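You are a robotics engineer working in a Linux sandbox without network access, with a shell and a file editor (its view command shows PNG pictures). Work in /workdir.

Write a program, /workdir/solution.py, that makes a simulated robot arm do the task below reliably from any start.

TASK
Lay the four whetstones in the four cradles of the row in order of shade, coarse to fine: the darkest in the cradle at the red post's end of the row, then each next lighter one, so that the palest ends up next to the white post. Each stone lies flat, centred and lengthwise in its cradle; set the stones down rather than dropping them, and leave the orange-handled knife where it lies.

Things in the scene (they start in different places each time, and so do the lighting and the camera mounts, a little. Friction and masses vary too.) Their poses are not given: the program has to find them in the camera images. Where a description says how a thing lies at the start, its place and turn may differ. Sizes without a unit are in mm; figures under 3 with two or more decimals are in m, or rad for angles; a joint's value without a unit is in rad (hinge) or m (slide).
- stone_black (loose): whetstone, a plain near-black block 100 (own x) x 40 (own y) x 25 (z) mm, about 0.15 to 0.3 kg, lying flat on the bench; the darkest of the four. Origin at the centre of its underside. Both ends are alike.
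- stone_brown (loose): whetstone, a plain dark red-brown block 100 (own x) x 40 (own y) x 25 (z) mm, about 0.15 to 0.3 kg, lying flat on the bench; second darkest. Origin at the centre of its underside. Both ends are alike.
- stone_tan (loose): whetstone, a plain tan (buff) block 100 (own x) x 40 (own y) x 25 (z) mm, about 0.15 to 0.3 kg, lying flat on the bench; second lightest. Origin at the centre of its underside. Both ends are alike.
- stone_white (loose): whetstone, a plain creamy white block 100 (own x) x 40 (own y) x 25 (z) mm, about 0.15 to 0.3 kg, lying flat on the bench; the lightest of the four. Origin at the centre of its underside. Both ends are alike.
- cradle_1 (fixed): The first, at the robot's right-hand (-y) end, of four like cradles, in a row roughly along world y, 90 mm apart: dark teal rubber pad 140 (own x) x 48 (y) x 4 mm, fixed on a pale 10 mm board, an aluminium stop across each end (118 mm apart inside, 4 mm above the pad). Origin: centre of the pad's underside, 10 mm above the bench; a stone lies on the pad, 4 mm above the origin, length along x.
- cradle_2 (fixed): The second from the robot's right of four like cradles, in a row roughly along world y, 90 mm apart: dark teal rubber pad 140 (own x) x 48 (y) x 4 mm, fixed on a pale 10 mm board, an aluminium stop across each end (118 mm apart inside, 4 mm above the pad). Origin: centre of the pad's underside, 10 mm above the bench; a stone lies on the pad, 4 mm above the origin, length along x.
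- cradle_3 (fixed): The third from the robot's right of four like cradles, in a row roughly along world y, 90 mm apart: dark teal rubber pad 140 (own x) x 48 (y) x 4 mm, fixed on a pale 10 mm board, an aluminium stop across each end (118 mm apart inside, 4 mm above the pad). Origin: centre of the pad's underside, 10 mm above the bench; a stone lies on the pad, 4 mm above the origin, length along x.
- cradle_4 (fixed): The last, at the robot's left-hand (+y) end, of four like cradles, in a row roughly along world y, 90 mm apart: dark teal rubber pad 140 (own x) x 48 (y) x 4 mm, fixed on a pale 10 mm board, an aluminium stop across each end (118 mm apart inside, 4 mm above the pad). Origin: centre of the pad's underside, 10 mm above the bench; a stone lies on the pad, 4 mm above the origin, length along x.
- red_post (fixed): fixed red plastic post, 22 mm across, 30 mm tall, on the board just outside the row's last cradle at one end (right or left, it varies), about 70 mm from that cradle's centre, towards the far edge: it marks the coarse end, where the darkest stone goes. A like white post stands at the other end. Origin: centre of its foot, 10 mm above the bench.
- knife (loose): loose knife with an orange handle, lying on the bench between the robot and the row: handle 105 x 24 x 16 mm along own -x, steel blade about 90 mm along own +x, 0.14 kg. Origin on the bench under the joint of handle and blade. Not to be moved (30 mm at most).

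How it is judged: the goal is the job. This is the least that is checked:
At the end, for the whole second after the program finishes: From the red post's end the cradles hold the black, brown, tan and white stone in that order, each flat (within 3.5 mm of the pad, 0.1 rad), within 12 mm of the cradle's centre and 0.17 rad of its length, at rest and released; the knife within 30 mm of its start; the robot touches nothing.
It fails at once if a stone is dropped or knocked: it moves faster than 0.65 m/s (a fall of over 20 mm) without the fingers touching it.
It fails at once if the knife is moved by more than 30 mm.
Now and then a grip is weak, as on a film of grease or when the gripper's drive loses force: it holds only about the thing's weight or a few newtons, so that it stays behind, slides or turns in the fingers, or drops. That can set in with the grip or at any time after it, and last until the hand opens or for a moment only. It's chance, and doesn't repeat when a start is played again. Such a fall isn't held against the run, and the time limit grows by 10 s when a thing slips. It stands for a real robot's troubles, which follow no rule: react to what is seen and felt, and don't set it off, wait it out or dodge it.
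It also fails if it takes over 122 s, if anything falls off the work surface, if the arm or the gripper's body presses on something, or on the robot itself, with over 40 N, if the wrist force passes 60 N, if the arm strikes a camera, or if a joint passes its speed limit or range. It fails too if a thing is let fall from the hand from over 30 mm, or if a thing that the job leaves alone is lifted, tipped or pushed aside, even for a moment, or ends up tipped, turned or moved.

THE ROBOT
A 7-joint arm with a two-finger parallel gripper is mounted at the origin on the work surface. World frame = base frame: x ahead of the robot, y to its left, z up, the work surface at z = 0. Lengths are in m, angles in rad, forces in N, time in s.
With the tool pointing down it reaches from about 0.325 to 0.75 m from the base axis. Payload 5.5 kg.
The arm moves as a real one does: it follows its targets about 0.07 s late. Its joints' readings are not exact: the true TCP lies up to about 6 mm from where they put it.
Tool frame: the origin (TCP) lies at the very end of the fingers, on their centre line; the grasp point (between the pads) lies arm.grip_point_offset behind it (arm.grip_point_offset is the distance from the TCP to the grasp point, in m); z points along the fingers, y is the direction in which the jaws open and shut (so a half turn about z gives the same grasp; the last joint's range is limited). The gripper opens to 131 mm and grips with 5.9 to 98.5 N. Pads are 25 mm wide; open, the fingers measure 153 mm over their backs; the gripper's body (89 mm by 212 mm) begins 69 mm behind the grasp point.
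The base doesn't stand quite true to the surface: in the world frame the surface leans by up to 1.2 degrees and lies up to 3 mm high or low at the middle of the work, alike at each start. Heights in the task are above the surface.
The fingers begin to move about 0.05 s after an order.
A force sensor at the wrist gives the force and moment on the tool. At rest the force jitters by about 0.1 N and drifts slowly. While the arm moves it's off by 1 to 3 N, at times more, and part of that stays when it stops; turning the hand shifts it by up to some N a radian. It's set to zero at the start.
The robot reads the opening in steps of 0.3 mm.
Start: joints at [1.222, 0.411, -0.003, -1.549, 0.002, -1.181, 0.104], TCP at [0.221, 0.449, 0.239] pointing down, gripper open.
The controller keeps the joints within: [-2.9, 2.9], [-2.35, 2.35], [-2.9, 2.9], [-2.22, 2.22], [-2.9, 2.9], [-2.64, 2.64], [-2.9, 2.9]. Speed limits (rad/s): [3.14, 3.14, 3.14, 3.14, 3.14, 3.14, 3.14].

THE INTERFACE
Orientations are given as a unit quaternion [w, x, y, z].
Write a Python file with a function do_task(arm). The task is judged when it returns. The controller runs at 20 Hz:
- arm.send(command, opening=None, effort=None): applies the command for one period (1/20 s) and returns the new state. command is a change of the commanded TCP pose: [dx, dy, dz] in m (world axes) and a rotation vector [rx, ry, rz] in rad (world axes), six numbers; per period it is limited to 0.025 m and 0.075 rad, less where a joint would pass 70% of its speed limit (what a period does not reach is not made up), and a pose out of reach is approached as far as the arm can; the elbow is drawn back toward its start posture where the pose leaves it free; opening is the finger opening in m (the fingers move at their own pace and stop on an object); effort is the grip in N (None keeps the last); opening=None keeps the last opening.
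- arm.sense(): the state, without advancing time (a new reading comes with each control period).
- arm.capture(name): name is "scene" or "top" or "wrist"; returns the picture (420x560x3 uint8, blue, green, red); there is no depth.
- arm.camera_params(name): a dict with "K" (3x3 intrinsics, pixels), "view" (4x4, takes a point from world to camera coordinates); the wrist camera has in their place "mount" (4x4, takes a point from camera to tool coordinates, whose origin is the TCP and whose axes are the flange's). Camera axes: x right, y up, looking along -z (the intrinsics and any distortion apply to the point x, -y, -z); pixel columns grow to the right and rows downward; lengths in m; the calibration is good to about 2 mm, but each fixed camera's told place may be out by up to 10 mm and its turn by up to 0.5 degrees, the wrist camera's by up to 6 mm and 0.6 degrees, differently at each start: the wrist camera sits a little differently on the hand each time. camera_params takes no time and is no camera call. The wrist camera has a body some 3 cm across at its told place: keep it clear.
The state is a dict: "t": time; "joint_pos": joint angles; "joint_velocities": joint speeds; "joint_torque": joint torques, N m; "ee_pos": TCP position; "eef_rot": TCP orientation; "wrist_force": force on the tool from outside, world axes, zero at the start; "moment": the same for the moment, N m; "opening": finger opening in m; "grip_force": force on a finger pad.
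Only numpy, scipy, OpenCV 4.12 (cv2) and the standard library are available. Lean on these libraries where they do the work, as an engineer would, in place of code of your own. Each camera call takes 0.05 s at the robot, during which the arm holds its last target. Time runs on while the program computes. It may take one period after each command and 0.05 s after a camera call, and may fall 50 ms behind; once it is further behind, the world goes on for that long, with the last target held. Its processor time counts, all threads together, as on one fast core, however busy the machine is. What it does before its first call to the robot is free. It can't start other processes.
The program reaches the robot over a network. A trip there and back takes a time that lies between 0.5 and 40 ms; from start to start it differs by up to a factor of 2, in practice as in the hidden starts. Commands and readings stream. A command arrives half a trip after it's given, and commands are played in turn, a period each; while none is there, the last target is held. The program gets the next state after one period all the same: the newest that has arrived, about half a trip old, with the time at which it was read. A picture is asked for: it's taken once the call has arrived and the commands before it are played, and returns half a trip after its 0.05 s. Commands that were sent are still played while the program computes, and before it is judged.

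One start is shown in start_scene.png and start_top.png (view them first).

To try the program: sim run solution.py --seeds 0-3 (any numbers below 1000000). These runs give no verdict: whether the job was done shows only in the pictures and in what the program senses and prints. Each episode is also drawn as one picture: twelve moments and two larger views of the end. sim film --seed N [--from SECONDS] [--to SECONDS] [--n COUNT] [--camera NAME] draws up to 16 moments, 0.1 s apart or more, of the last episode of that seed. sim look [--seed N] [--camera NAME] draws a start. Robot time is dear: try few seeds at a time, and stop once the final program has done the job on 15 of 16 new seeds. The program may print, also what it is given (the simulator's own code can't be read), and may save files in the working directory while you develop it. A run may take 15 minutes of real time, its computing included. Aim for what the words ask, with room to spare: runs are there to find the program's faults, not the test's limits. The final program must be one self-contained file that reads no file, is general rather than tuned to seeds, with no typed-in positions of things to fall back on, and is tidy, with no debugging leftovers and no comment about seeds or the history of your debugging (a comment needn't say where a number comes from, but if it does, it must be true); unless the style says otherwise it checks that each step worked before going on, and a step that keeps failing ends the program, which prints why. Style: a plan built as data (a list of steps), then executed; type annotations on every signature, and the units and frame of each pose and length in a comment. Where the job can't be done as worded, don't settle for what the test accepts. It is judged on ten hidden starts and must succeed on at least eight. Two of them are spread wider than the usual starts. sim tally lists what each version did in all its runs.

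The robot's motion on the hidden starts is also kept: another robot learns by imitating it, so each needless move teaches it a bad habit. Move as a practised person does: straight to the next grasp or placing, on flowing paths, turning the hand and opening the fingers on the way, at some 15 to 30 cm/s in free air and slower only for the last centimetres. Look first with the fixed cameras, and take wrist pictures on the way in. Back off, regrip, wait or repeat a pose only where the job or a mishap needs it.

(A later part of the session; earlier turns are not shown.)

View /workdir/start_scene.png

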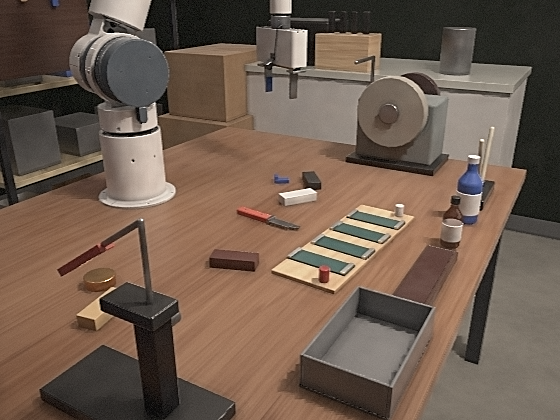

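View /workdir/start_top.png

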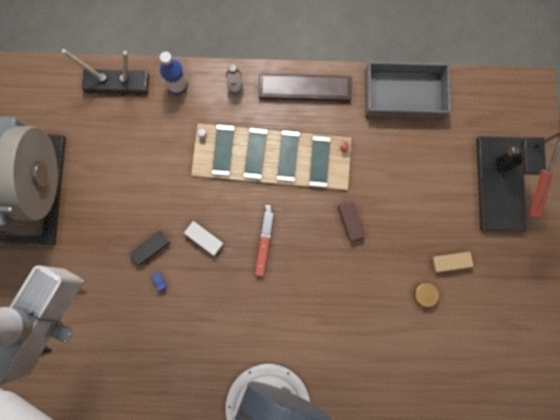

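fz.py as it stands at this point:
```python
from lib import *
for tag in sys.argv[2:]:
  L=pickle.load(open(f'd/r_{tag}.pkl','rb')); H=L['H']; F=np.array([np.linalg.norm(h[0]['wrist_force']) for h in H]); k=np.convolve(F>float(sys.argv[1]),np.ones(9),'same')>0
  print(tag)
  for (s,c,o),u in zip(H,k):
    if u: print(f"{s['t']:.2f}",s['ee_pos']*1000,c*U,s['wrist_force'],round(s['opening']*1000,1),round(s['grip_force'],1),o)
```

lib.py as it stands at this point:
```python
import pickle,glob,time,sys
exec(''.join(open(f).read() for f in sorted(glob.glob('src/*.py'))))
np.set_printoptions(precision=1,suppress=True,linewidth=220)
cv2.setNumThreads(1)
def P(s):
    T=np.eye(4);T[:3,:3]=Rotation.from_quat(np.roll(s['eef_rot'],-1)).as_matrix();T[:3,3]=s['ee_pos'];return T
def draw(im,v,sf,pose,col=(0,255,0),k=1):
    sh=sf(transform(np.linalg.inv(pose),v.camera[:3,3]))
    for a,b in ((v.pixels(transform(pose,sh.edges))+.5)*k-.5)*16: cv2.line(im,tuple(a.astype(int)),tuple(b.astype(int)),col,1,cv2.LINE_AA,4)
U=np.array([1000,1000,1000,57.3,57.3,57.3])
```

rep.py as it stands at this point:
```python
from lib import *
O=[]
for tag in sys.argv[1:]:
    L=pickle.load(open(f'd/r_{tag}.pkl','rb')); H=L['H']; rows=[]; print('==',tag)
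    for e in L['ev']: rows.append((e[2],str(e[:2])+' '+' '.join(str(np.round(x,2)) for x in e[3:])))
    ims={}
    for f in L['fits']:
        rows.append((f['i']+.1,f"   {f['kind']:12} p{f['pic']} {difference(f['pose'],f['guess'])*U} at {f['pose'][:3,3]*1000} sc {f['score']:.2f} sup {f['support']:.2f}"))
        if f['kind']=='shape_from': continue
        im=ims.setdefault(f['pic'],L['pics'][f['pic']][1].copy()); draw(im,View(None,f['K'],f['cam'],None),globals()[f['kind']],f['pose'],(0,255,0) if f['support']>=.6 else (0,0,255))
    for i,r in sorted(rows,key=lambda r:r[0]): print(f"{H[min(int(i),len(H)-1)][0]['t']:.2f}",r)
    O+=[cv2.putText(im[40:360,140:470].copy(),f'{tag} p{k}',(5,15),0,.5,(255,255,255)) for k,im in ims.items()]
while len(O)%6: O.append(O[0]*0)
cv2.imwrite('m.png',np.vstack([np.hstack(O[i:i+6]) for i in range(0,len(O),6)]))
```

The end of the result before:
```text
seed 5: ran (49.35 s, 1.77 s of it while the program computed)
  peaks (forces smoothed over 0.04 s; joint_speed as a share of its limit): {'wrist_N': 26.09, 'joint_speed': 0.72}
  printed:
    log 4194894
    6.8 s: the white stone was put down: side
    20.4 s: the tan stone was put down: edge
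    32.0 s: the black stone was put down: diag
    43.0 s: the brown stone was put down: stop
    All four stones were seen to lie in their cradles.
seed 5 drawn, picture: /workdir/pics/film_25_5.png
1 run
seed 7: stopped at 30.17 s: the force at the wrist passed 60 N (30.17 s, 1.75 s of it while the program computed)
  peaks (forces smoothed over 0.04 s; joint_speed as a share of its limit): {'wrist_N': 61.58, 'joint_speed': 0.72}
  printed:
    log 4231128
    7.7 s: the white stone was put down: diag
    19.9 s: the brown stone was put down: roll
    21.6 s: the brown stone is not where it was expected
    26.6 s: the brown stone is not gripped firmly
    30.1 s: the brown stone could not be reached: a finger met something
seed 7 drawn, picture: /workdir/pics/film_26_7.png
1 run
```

```bash
cd /workdir; python3 fz.py 25 4231128; python3 rep.py 4231128 | sed -n '/19\.9.*find/,$p'
```

View /workdir/m.png

View /workdir/pics/film_25_5.png

```text
4231128
3.00 [407.1 276.1  11.7] [ 0.   0.  -1.8  0.  -0.   0. ] [ 0.  -1.2 -0. ] 60.1 0.0 0.06
3.05 [407.1 276.    9.4] [0. 0. 0. 0. 0. 0.] [ 0.2 -0.2 -0.5] 60.1 0.0 0.0
3.10 [406.7 275.8   7.8] [0. 0. 0. 0. 0. 0.] [ 0.  -0.8 -1.4] 57.2 0.0 0.0
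3.15 [406.6 275.5   7.5] [0. 0. 0. 0. 0. 0.] [-0.  -0.7  0.1] 49.0 0.0 0.0
3.20 [406.5 275.2   7.1] [0. 0. 0. 0. 0. 0.] [-3.1  3.2 29.4] 39.9 35.2 0.0
3.25 [406.6 275.2   7.1] [ 0.   0.   2.2 -0.  -0.  -0. ] [-3.1  1.  18.3] 39.9 35.0 None
3.30 [406.6 275.2   7.1] [ 0.   0.   3.9 -0.  -0.  -0. ] [-1.9  1.   9.8] 39.9 34.9 None
3.35 [406.1 274.7   7.7] [ 0.   0.   5.8 -0.  -0.  -0. ] [ 0.3 -0.4 -4. ] 39.9 34.9 None
3.40 [405.  273.8  11.4] [ 0.   0.   7.8 -0.  -0.  -0. ] [-1.3 -1.1 -3. ] 39.9 34.9 None
29.90 [573.3  -6.2  54.7] [ 1.6 -0.4 -5.2 -0.  -0.  -0. ] [-0.2 -0.7 -2.5] 60.1 0.0 0.06
29.95 [574.9  -6.6  47.8] [ 1.3 -0.3 -4.2 -0.  -0.  -0. ] [-0.2  0.2  0.2] 60.1 0.0 0.06
30.00 [576.9  -7.2  42.4] [ 1.1 -0.2 -3.5 -0.  -0.  -0. ] [ 0.6  0.5 -0.2] 60.1 0.0 0.06
30.05 [578.4  -8.2  38. ] [ 0.9 -0.2 -2.9 -0.  -0.  -0. ] [ 0.5  1.1 -0.3] 60.1 0.0 0.06
30.10 [579.3  -9.1  35.3] [ 0.7 -0.2 -2.4 -0.  -0.  -0. ] [-17.8  11.6  48.4] 60.1 27.0 0.06
30.15 [580.5  -9.8  35.1] [ 0.   0.  20.4  0.   0.   0. ] [-23.6  13.2  73.7] 60.1 39.3 None
19.90 ('find', 'brown') 
21.08 ('pick', 'brown') 
21.08    stone_shape  p8 [ 3.5 -0.6  1.5 -0.1  0.   0.1] at [567.1 -20.4  28. ] sc 0.30 sup 0.63
21.08    stone_shape  p8 [ 3.5  3.7 15.2  7.6 -3.2  0.8] at [567.1 -16.2  41.7] sc 0.32 sup 0.61
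21.08    stone_shape  p8 [ 1.7  1.5  5.1 -0.2  0.   0.2] at [567.7 -21.8  17.6] sc 0.32 sup 0.64
21.08    stone_shape  p8 [ 1.4  0.3  8.3 -8.2  0.3 -0.3] at [567.4 -23.   20.8] sc 0.33 sup 0.62
21.08    stone_shape  p8 [-13.2  -5.9   0.1  -0.2  -0.3  -2.1] at [631.  -52.1  41.6] sc 0.29 sup 0.23
21.08    stone_shape  p8 [ 4.   0.2 10.  -3.   3.   5.7] at [648.3 -46.1  51.5] sc 0.33 sup 0.33
21.08    stone_shape  p8 [ 9.9 -2.   3.5  0.1 -0.2 -2.5] at [662.5  22.1  37.5] sc 0.47 sup 0.71
21.08    stone_shape  p8 [  6.7  -0.2   7.1   7.5 -12.6  -0. ] at [659.3  23.9  41.1] sc 0.56 sup 0.91
21.08    stone_shape  p8 [ 0.7  2.   1.  -0.2  0.1 -4.6] at [514.5 -15.   35. ] sc 0.09 sup 0.28
21.08    stone_shape  p8 [ -0.5  -3.4  -6.6 -13.2   3.6  -6.9] at [513.4 -20.3  27.4] sc 0.14 sup 0.45
21.60 ('find', 'brown') 
21.60    stone_shape  p9 [-0.2 -0.5  0.6 -0.4  0.   0.2] at [567.5 -22.3  18.2] sc 0.23 sup 0.58
22.48 ('pick', 'brown') 
22.48    stone_shape  p10 [ 2.2 -0.3  2.  -0.   0.   0.4] at [565.8 -19.9  28.5] sc 0.25 sup 0.62
22.48    stone_shape  p10 [ 1.3  3.4 16.4  8.8 -5.   1.2] at [564.8 -16.1  42.9] sc 0.28 sup 0.64
22.48    stone_shape  p10 [ 1.1  1.9  8.  -0.2 -0.  -4. ] at [564.1 -20.6  20.5] sc 0.24 sup 0.38
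22.48    stone_shape  p10 [ 2.9  0.6  6.6 -5.   6.7 -0.6] at [565.9 -21.8  19.1] sc 0.30 sup 0.61
22.48    stone_shape  p10 [ 5.3 -2.  -0.   0.1  0.  -9.3] at [562.5 -19.2  20. ] sc 0.27 sup 0.64
22.48    stone_shape  p10 [  0.8  -2.2   1.7  -1.5  14.7 -10. ] at [558.  -19.5  21.7] sc 0.13 sup 0.77
22.48    stone_shape  p10 [ 6.8 -5.   2.1  0.1  0.   0.7] at [ 574.3 -122.7   36.1] sc 0.21 sup 0.25
22.48    stone_shape  p10 [ 3.8 -2.   2.6 10.1  7.  -0.2] at [ 571.4 -119.7   36.6] sc 0.25 sup 0.37
22.48    stone_shape  p10 [ -1.3 -11.5  -0.8   0.3  -0.1   3.5] at [552.5 -17.1  33.2] sc 0.20 sup 0.41
22.48    stone_shape  p10 [-0.3 -5.9 19.6 14.2 -3.3  1.3] at [553.5 -11.5  53.6] sc 0.18 sup 0.67
22.48    stone_shape  p10 [-0.6  0.9  0.5 -0.3  0.   0.2] at [567.1 -20.8  18.2] sc 0.22 sup 0.64
23.10    stone_shape  p11 [ 0.2 -0.7 -0.   0.1 -0.   0. ] at [562.7 -20.   19.9] sc 0.29 sup 0.63
26.70 ('find', 'brown') 
28.23 ('pick', 'brown') 
28.23    stone_shape  p12 [ 7.   0.2 -3.9  0.1 -0.2  4.4] at [563.6 -11.1  22.6] sc 0.35 sup 0.50
28.23    stone_shape  p12 [  1.    0.8  -6.1  -3.5 -17.1  -2.9] at [557.6 -10.5  20.4] sc 0.50 sup 0.97
28.23    stone_shape  p12 [ 2.   2.  -0.4  0.1  0.2  3.8] at [567.  -13.8  33.6] sc 0.34 sup 0.49
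28.23    stone_shape  p12 [ 1.9  4.9 -4.7 13.2  4.6  1.5] at [566.8 -10.9  29.3] sc 0.37 sup 0.45
28.23    stone_shape  p12 [ 8.1  0.4 -2.4 -0.1  0.1  4.1] at [565.3 -12.7  17.6] sc 0.30 sup 0.46
28.23    stone_shape  p12 [  8.8   0.7  -5.   -4.2 -15.3   7.1] at [566.  -12.5  15. ] sc 0.37 sup 0.56
28.23    stone_shape  p12 [-2.9 -1.5 -7.9 -0.6  0.  -3.5] at [633.3 -68.   18.6] sc 0.55 sup 0.65
28.23    stone_shape  p12 [-2.1  1.1 -4.3  7.4 -6.  -2.7] at [634.1 -65.4  22.2] sc 0.61 sup 0.66
28.23    stone_shape  p12 [-5.5 -1.2  1.7 -0.6  0.  -9.8] at [641.6 -59.6  43.2] sc 0.38 sup 0.28
28.23    stone_shape  p12 [ -5.1   1.5   2.4   1.  -14.9 -11.5] at [642.1 -56.8  43.9] sc 0.36 sup 0.47
28.23    stone_shape  p12 [ 0.8  7.5  0.1 -0.5 -1.2 -2.8] at [563.5 -12.4  20. ] sc 0.30 sup 0.60
29.05    stone_shape  p13 [-0.1 -0.1 -0.1 -0.5  0.4 -0.2] at [557.5 -10.5  20.2] sc 0.42 sup 0.92
30.15 ('find', 'brown')
```

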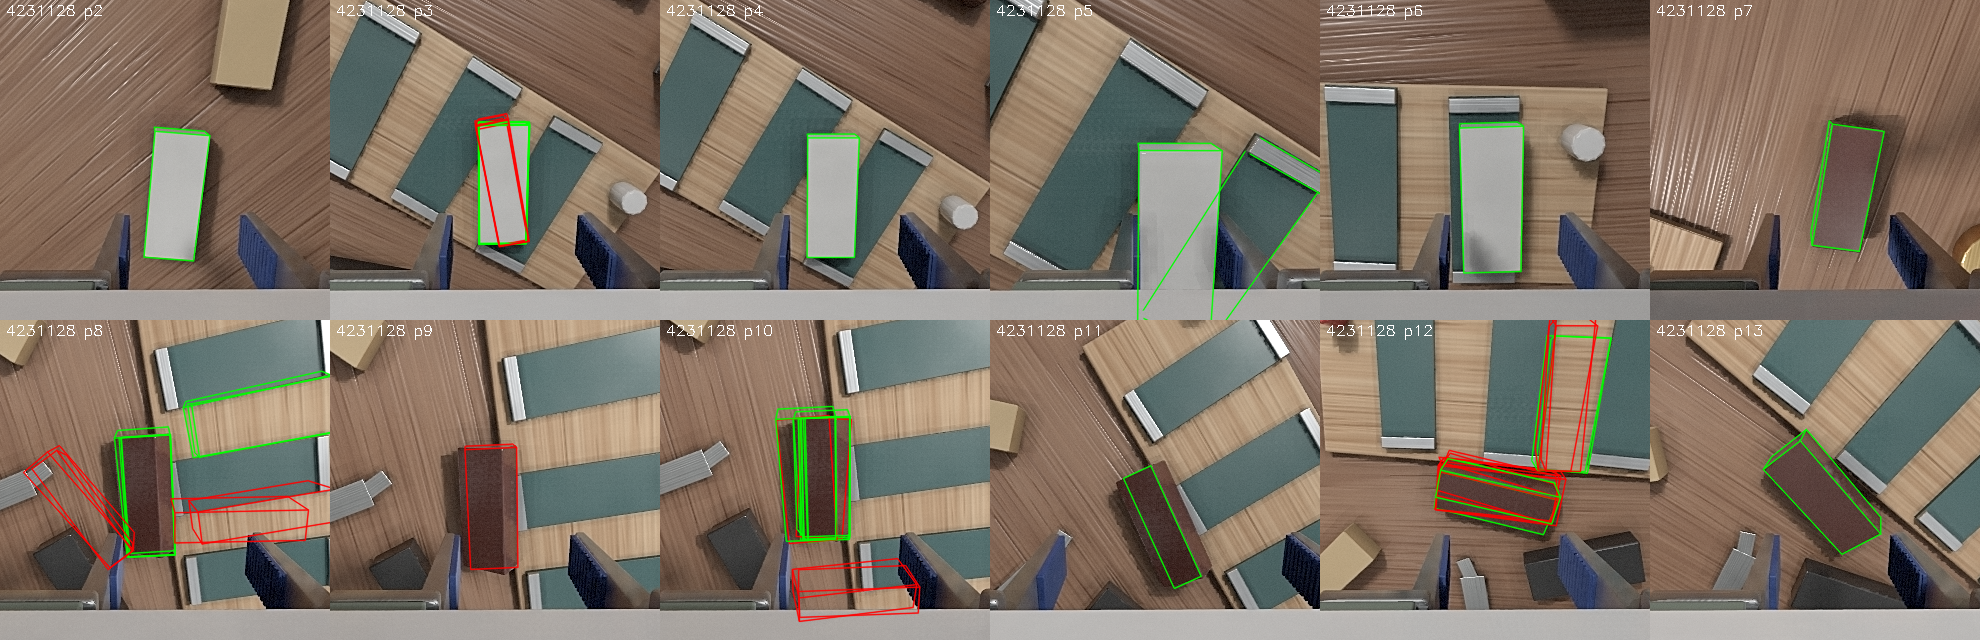

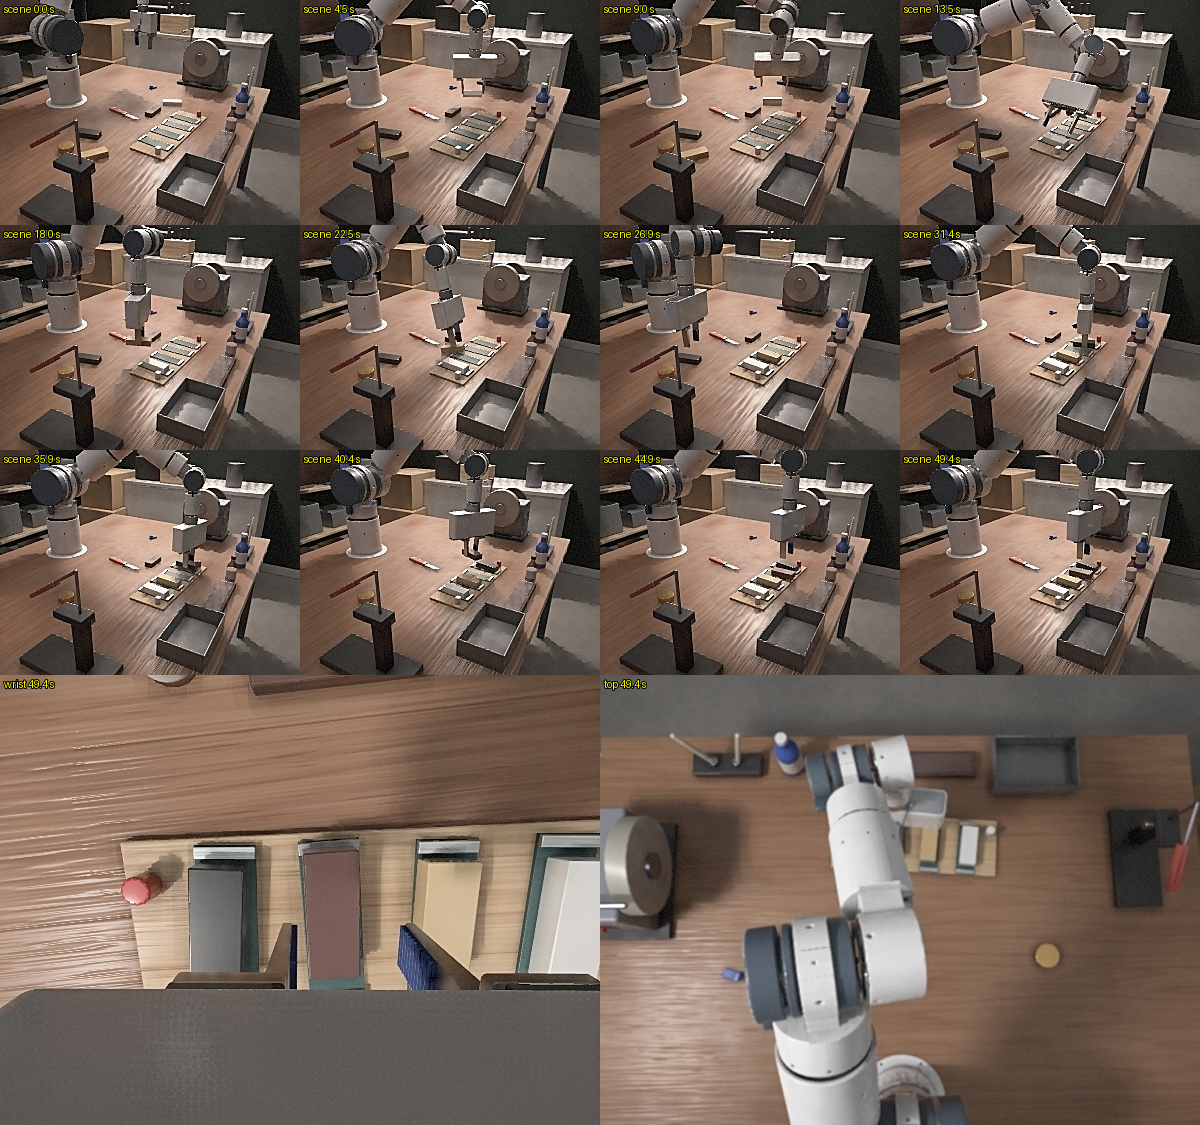

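```bash
cd /workdir; python3 rep.py 4194894 | sed -n '/4[23]\....*find/,$p'; python3 -c "
from lib import *
L=pickle.load(open('d/r_4194894.pkl','rb'));print({k:v[:3,3]*1000 for k,v in L['cradles'].items()},{k:v[:3,3]*1000 for k,v in L['stones'].items()})
for tag in ('4194894','4231128'):
  L=pickle.load(open(f'd/r_{tag}.pkl','rb'))
  print([(round(s['t'],1),int(np.abs(s['joint_velocities']).argmax()),s['joint_pos']) for s,c,o in L['H'] if np.abs(s['joint_velocities']).max()>2.0][::3])
for tag in ('4103599','4103598','4117621','4118350','4103596'):
  L=pickle.load(open(f'd/r_{tag}.pkl','rb'))
  class A:
    def sense(s): return pickle.load(open(sorted(glob.glob('d/p_*'))[0],'rb'))['s']
    def capture(s,n): return L['pics'][0][1]
    def camera_params(s,n): return L['pics'][0 if n=='top' else 1][2]
  j=survey(Robot(A())); print([(difference(v,j.rough_cradles[k])*U)[[0,1,5]] for k,v in L['cradles'].items()])
"
```

View /workdir/m.png

```text
43.08 ('find', 'brown') 
44.34 ('pick', 'brown') 
44.34    stone_shape  p18 [ 4.5  1.6 12.5 -0.3  0.2 -2.7] at [667.   16.2  25. ] sc 0.60 sup 0.82
44.34    stone_shape  p18 [ 6.   1.4 17.5 -3.6 -3.2 -2.6] at [668.5  16.   30. ] sc 0.62 sup 0.98
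44.34    stone_shape  p18 [-1.   1.8  0.7 -0.2 -0.4 -2.8] at [667.5  16.4  27.2] sc 0.63 sup 0.91
44.34    stone_shape  p18 [ 1.5  2.7  8.  -0.5 -5.9 -2.2] at [670.   17.2  34.5] sc 0.64 sup 0.97
44.34    stone_shape  p18 [-6.3 -0.3  0.5  0.  -0.  -3.1] at [671.2  17.3  34.5] sc 0.64 sup 0.94
44.34    stone_shape  p18 [-7.2 -0.   1.3  0.4 -6.2 -2.1] at [670.2  17.5  35.3] sc 0.59 sup 0.97
44.34    stone_shape  p18 [ 6.9  2.1 -8.6 -0.1 -0.2  7.2] at [673.8  25.1  32.9] sc 0.29 sup 0.60
44.34    stone_shape  p18 [  2.6   0.2 -18.1  -3.6  -3.    7.4] at [669.5  23.3  23.4] sc 0.46 sup 0.64
44.34    stone_shape  p18 [  0.6   3.1  -2.2  -0.1  -0.1 -12.4] at [673.5  25.   31.8] sc 0.31 sup 0.60
44.34    stone_shape  p18 [  0.    2.5  -1.3  -1.6  -8.9 -11.8] at [673.   24.3  32.7] sc 0.45 sup 0.64
44.34    stone_shape  p18 [-0.5  0.7 -0.6  0.1  0.3  0.3] at [640.6 -72.4  30.7] sc 0.71 sup 0.98
44.34    stone_shape  p18 [-2.7 -0.1  0.1  0.  -0.1  0.4] at [654.2 102.   27. ] sc 0.66 sup 0.89
44.86    stone_shape  p19 [ 0.3 -0.  -0.   0.1  0.2 -0.3] at [671.5  17.2  34.5] sc 0.58 sup 0.94
45.81 ('place', 'brown') 
46.48    stone_shape  p20 [-0.9 -2.1  1.3 -0.   0.6 -0.4] at [-5.4 -2.1 -6.4] sc 0.65 sup 0.66
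46.52    cradle_shape p20 [ 8.4  1.2 -0.1  0.   0.   0.2] at [653.6  10.9  13.9] sc 0.71 sup 0.87
47.38 ('rel', 'brown') [ 5.8  5.3  6.1 -2.  -1.2 -4.6] 0.04 0.0
47.38 ('withdraw', '') 
47.89    stone_shape  p21 [-0.  -2.1  0.4 -0.  -0.2  3.2] at [659.4  14.1  33. ] sc 0.42 sup 0.85
{'white': array([ 629.1, -176.3,   16. ]), 'tan': array([636. , -78.7,  14.7]), 'black': array([648.6,  96.9,  12.9]), 'brown': array([653.6,  10.9,  13.9])} {'white': array([ 629.9, -177.9,   31. ]), 'tan': array([641.1, -73.1,  31.3]), 'black': array([656.8, 102.1,  26.8]), 'brown': array([659.4,  14.1,  33. ])}
[(14.4, 0, array([-0. ,  0.6, -0.3, -2. , -0.8, -0.1,  1.3])), (14.6, 2, array([-0.4,  0.5,  0.1, -2.1, -0.9, -0.2,  1.1])), (14.7, 2, array([-0.7,  0.4,  0.4, -2.1, -0.8, -0.3,  0.8])), (14.9, 6, array([-1. ,  0.4,  0.7, -2.1, -0.6, -0.4,  0.5]))]
[(23.8, 2, array([-0.3,  0.4,  0.3, -2.1,  0.9, -0.1, -1.3])), (23.9, 6, array([-0.5,  0.4,  0.5, -2.2,  1. ,  0.1, -1.2])), (24.1, 6, array([-0.3,  0.4,  0.4, -2.2,  0.8,  0.2, -0.8])), (27.1, 5, array([ 0.1,  0.5, -0.1, -2. ,  0.4, -0.1, -0.4])), (27.3, 5, array([ 0.2,  0.6, -0.2, -1.8,  0.3, -0.4, -0.3])), (27.4, 5, array([ 0.1,  0.6, -0.2, -1.6,  0.3, -0.7, -0.2]))]
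[array([ 7.8,  0.1, -0.5]), array([7.4, 0.1, 0.8]), array([ 7.2, -0.9,  0.7]), array([ 7.6, -0.4,  0.4])]
[array([-8.5, -4.4,  0.3]), array([-6.4, -2.7,  0.2]), array([-7.6,  0.8,  0. ]), array([-9.1, -0.7,  0.1])]
[array([-6.1,  2. ,  0.1]), array([-5. ,  3.9,  0.5]), array([-5.3,  2.5,  1.4]), array([-7.9,  1.1,  1. ])]
[array([ 8.1, 13.1,  1.4]), array([ 5.4, 15. ,  1.5]), array([ 4.6, 14.2,  0.7]), array([ 4.1, 15.3,  1. ])]
[array([ 9.4,  6.4, -0. ]), array([10.3,  9.9,  0.6]), array([9. , 7.7, 0.7]), array([10.1,  9.1,  0.1])]
```

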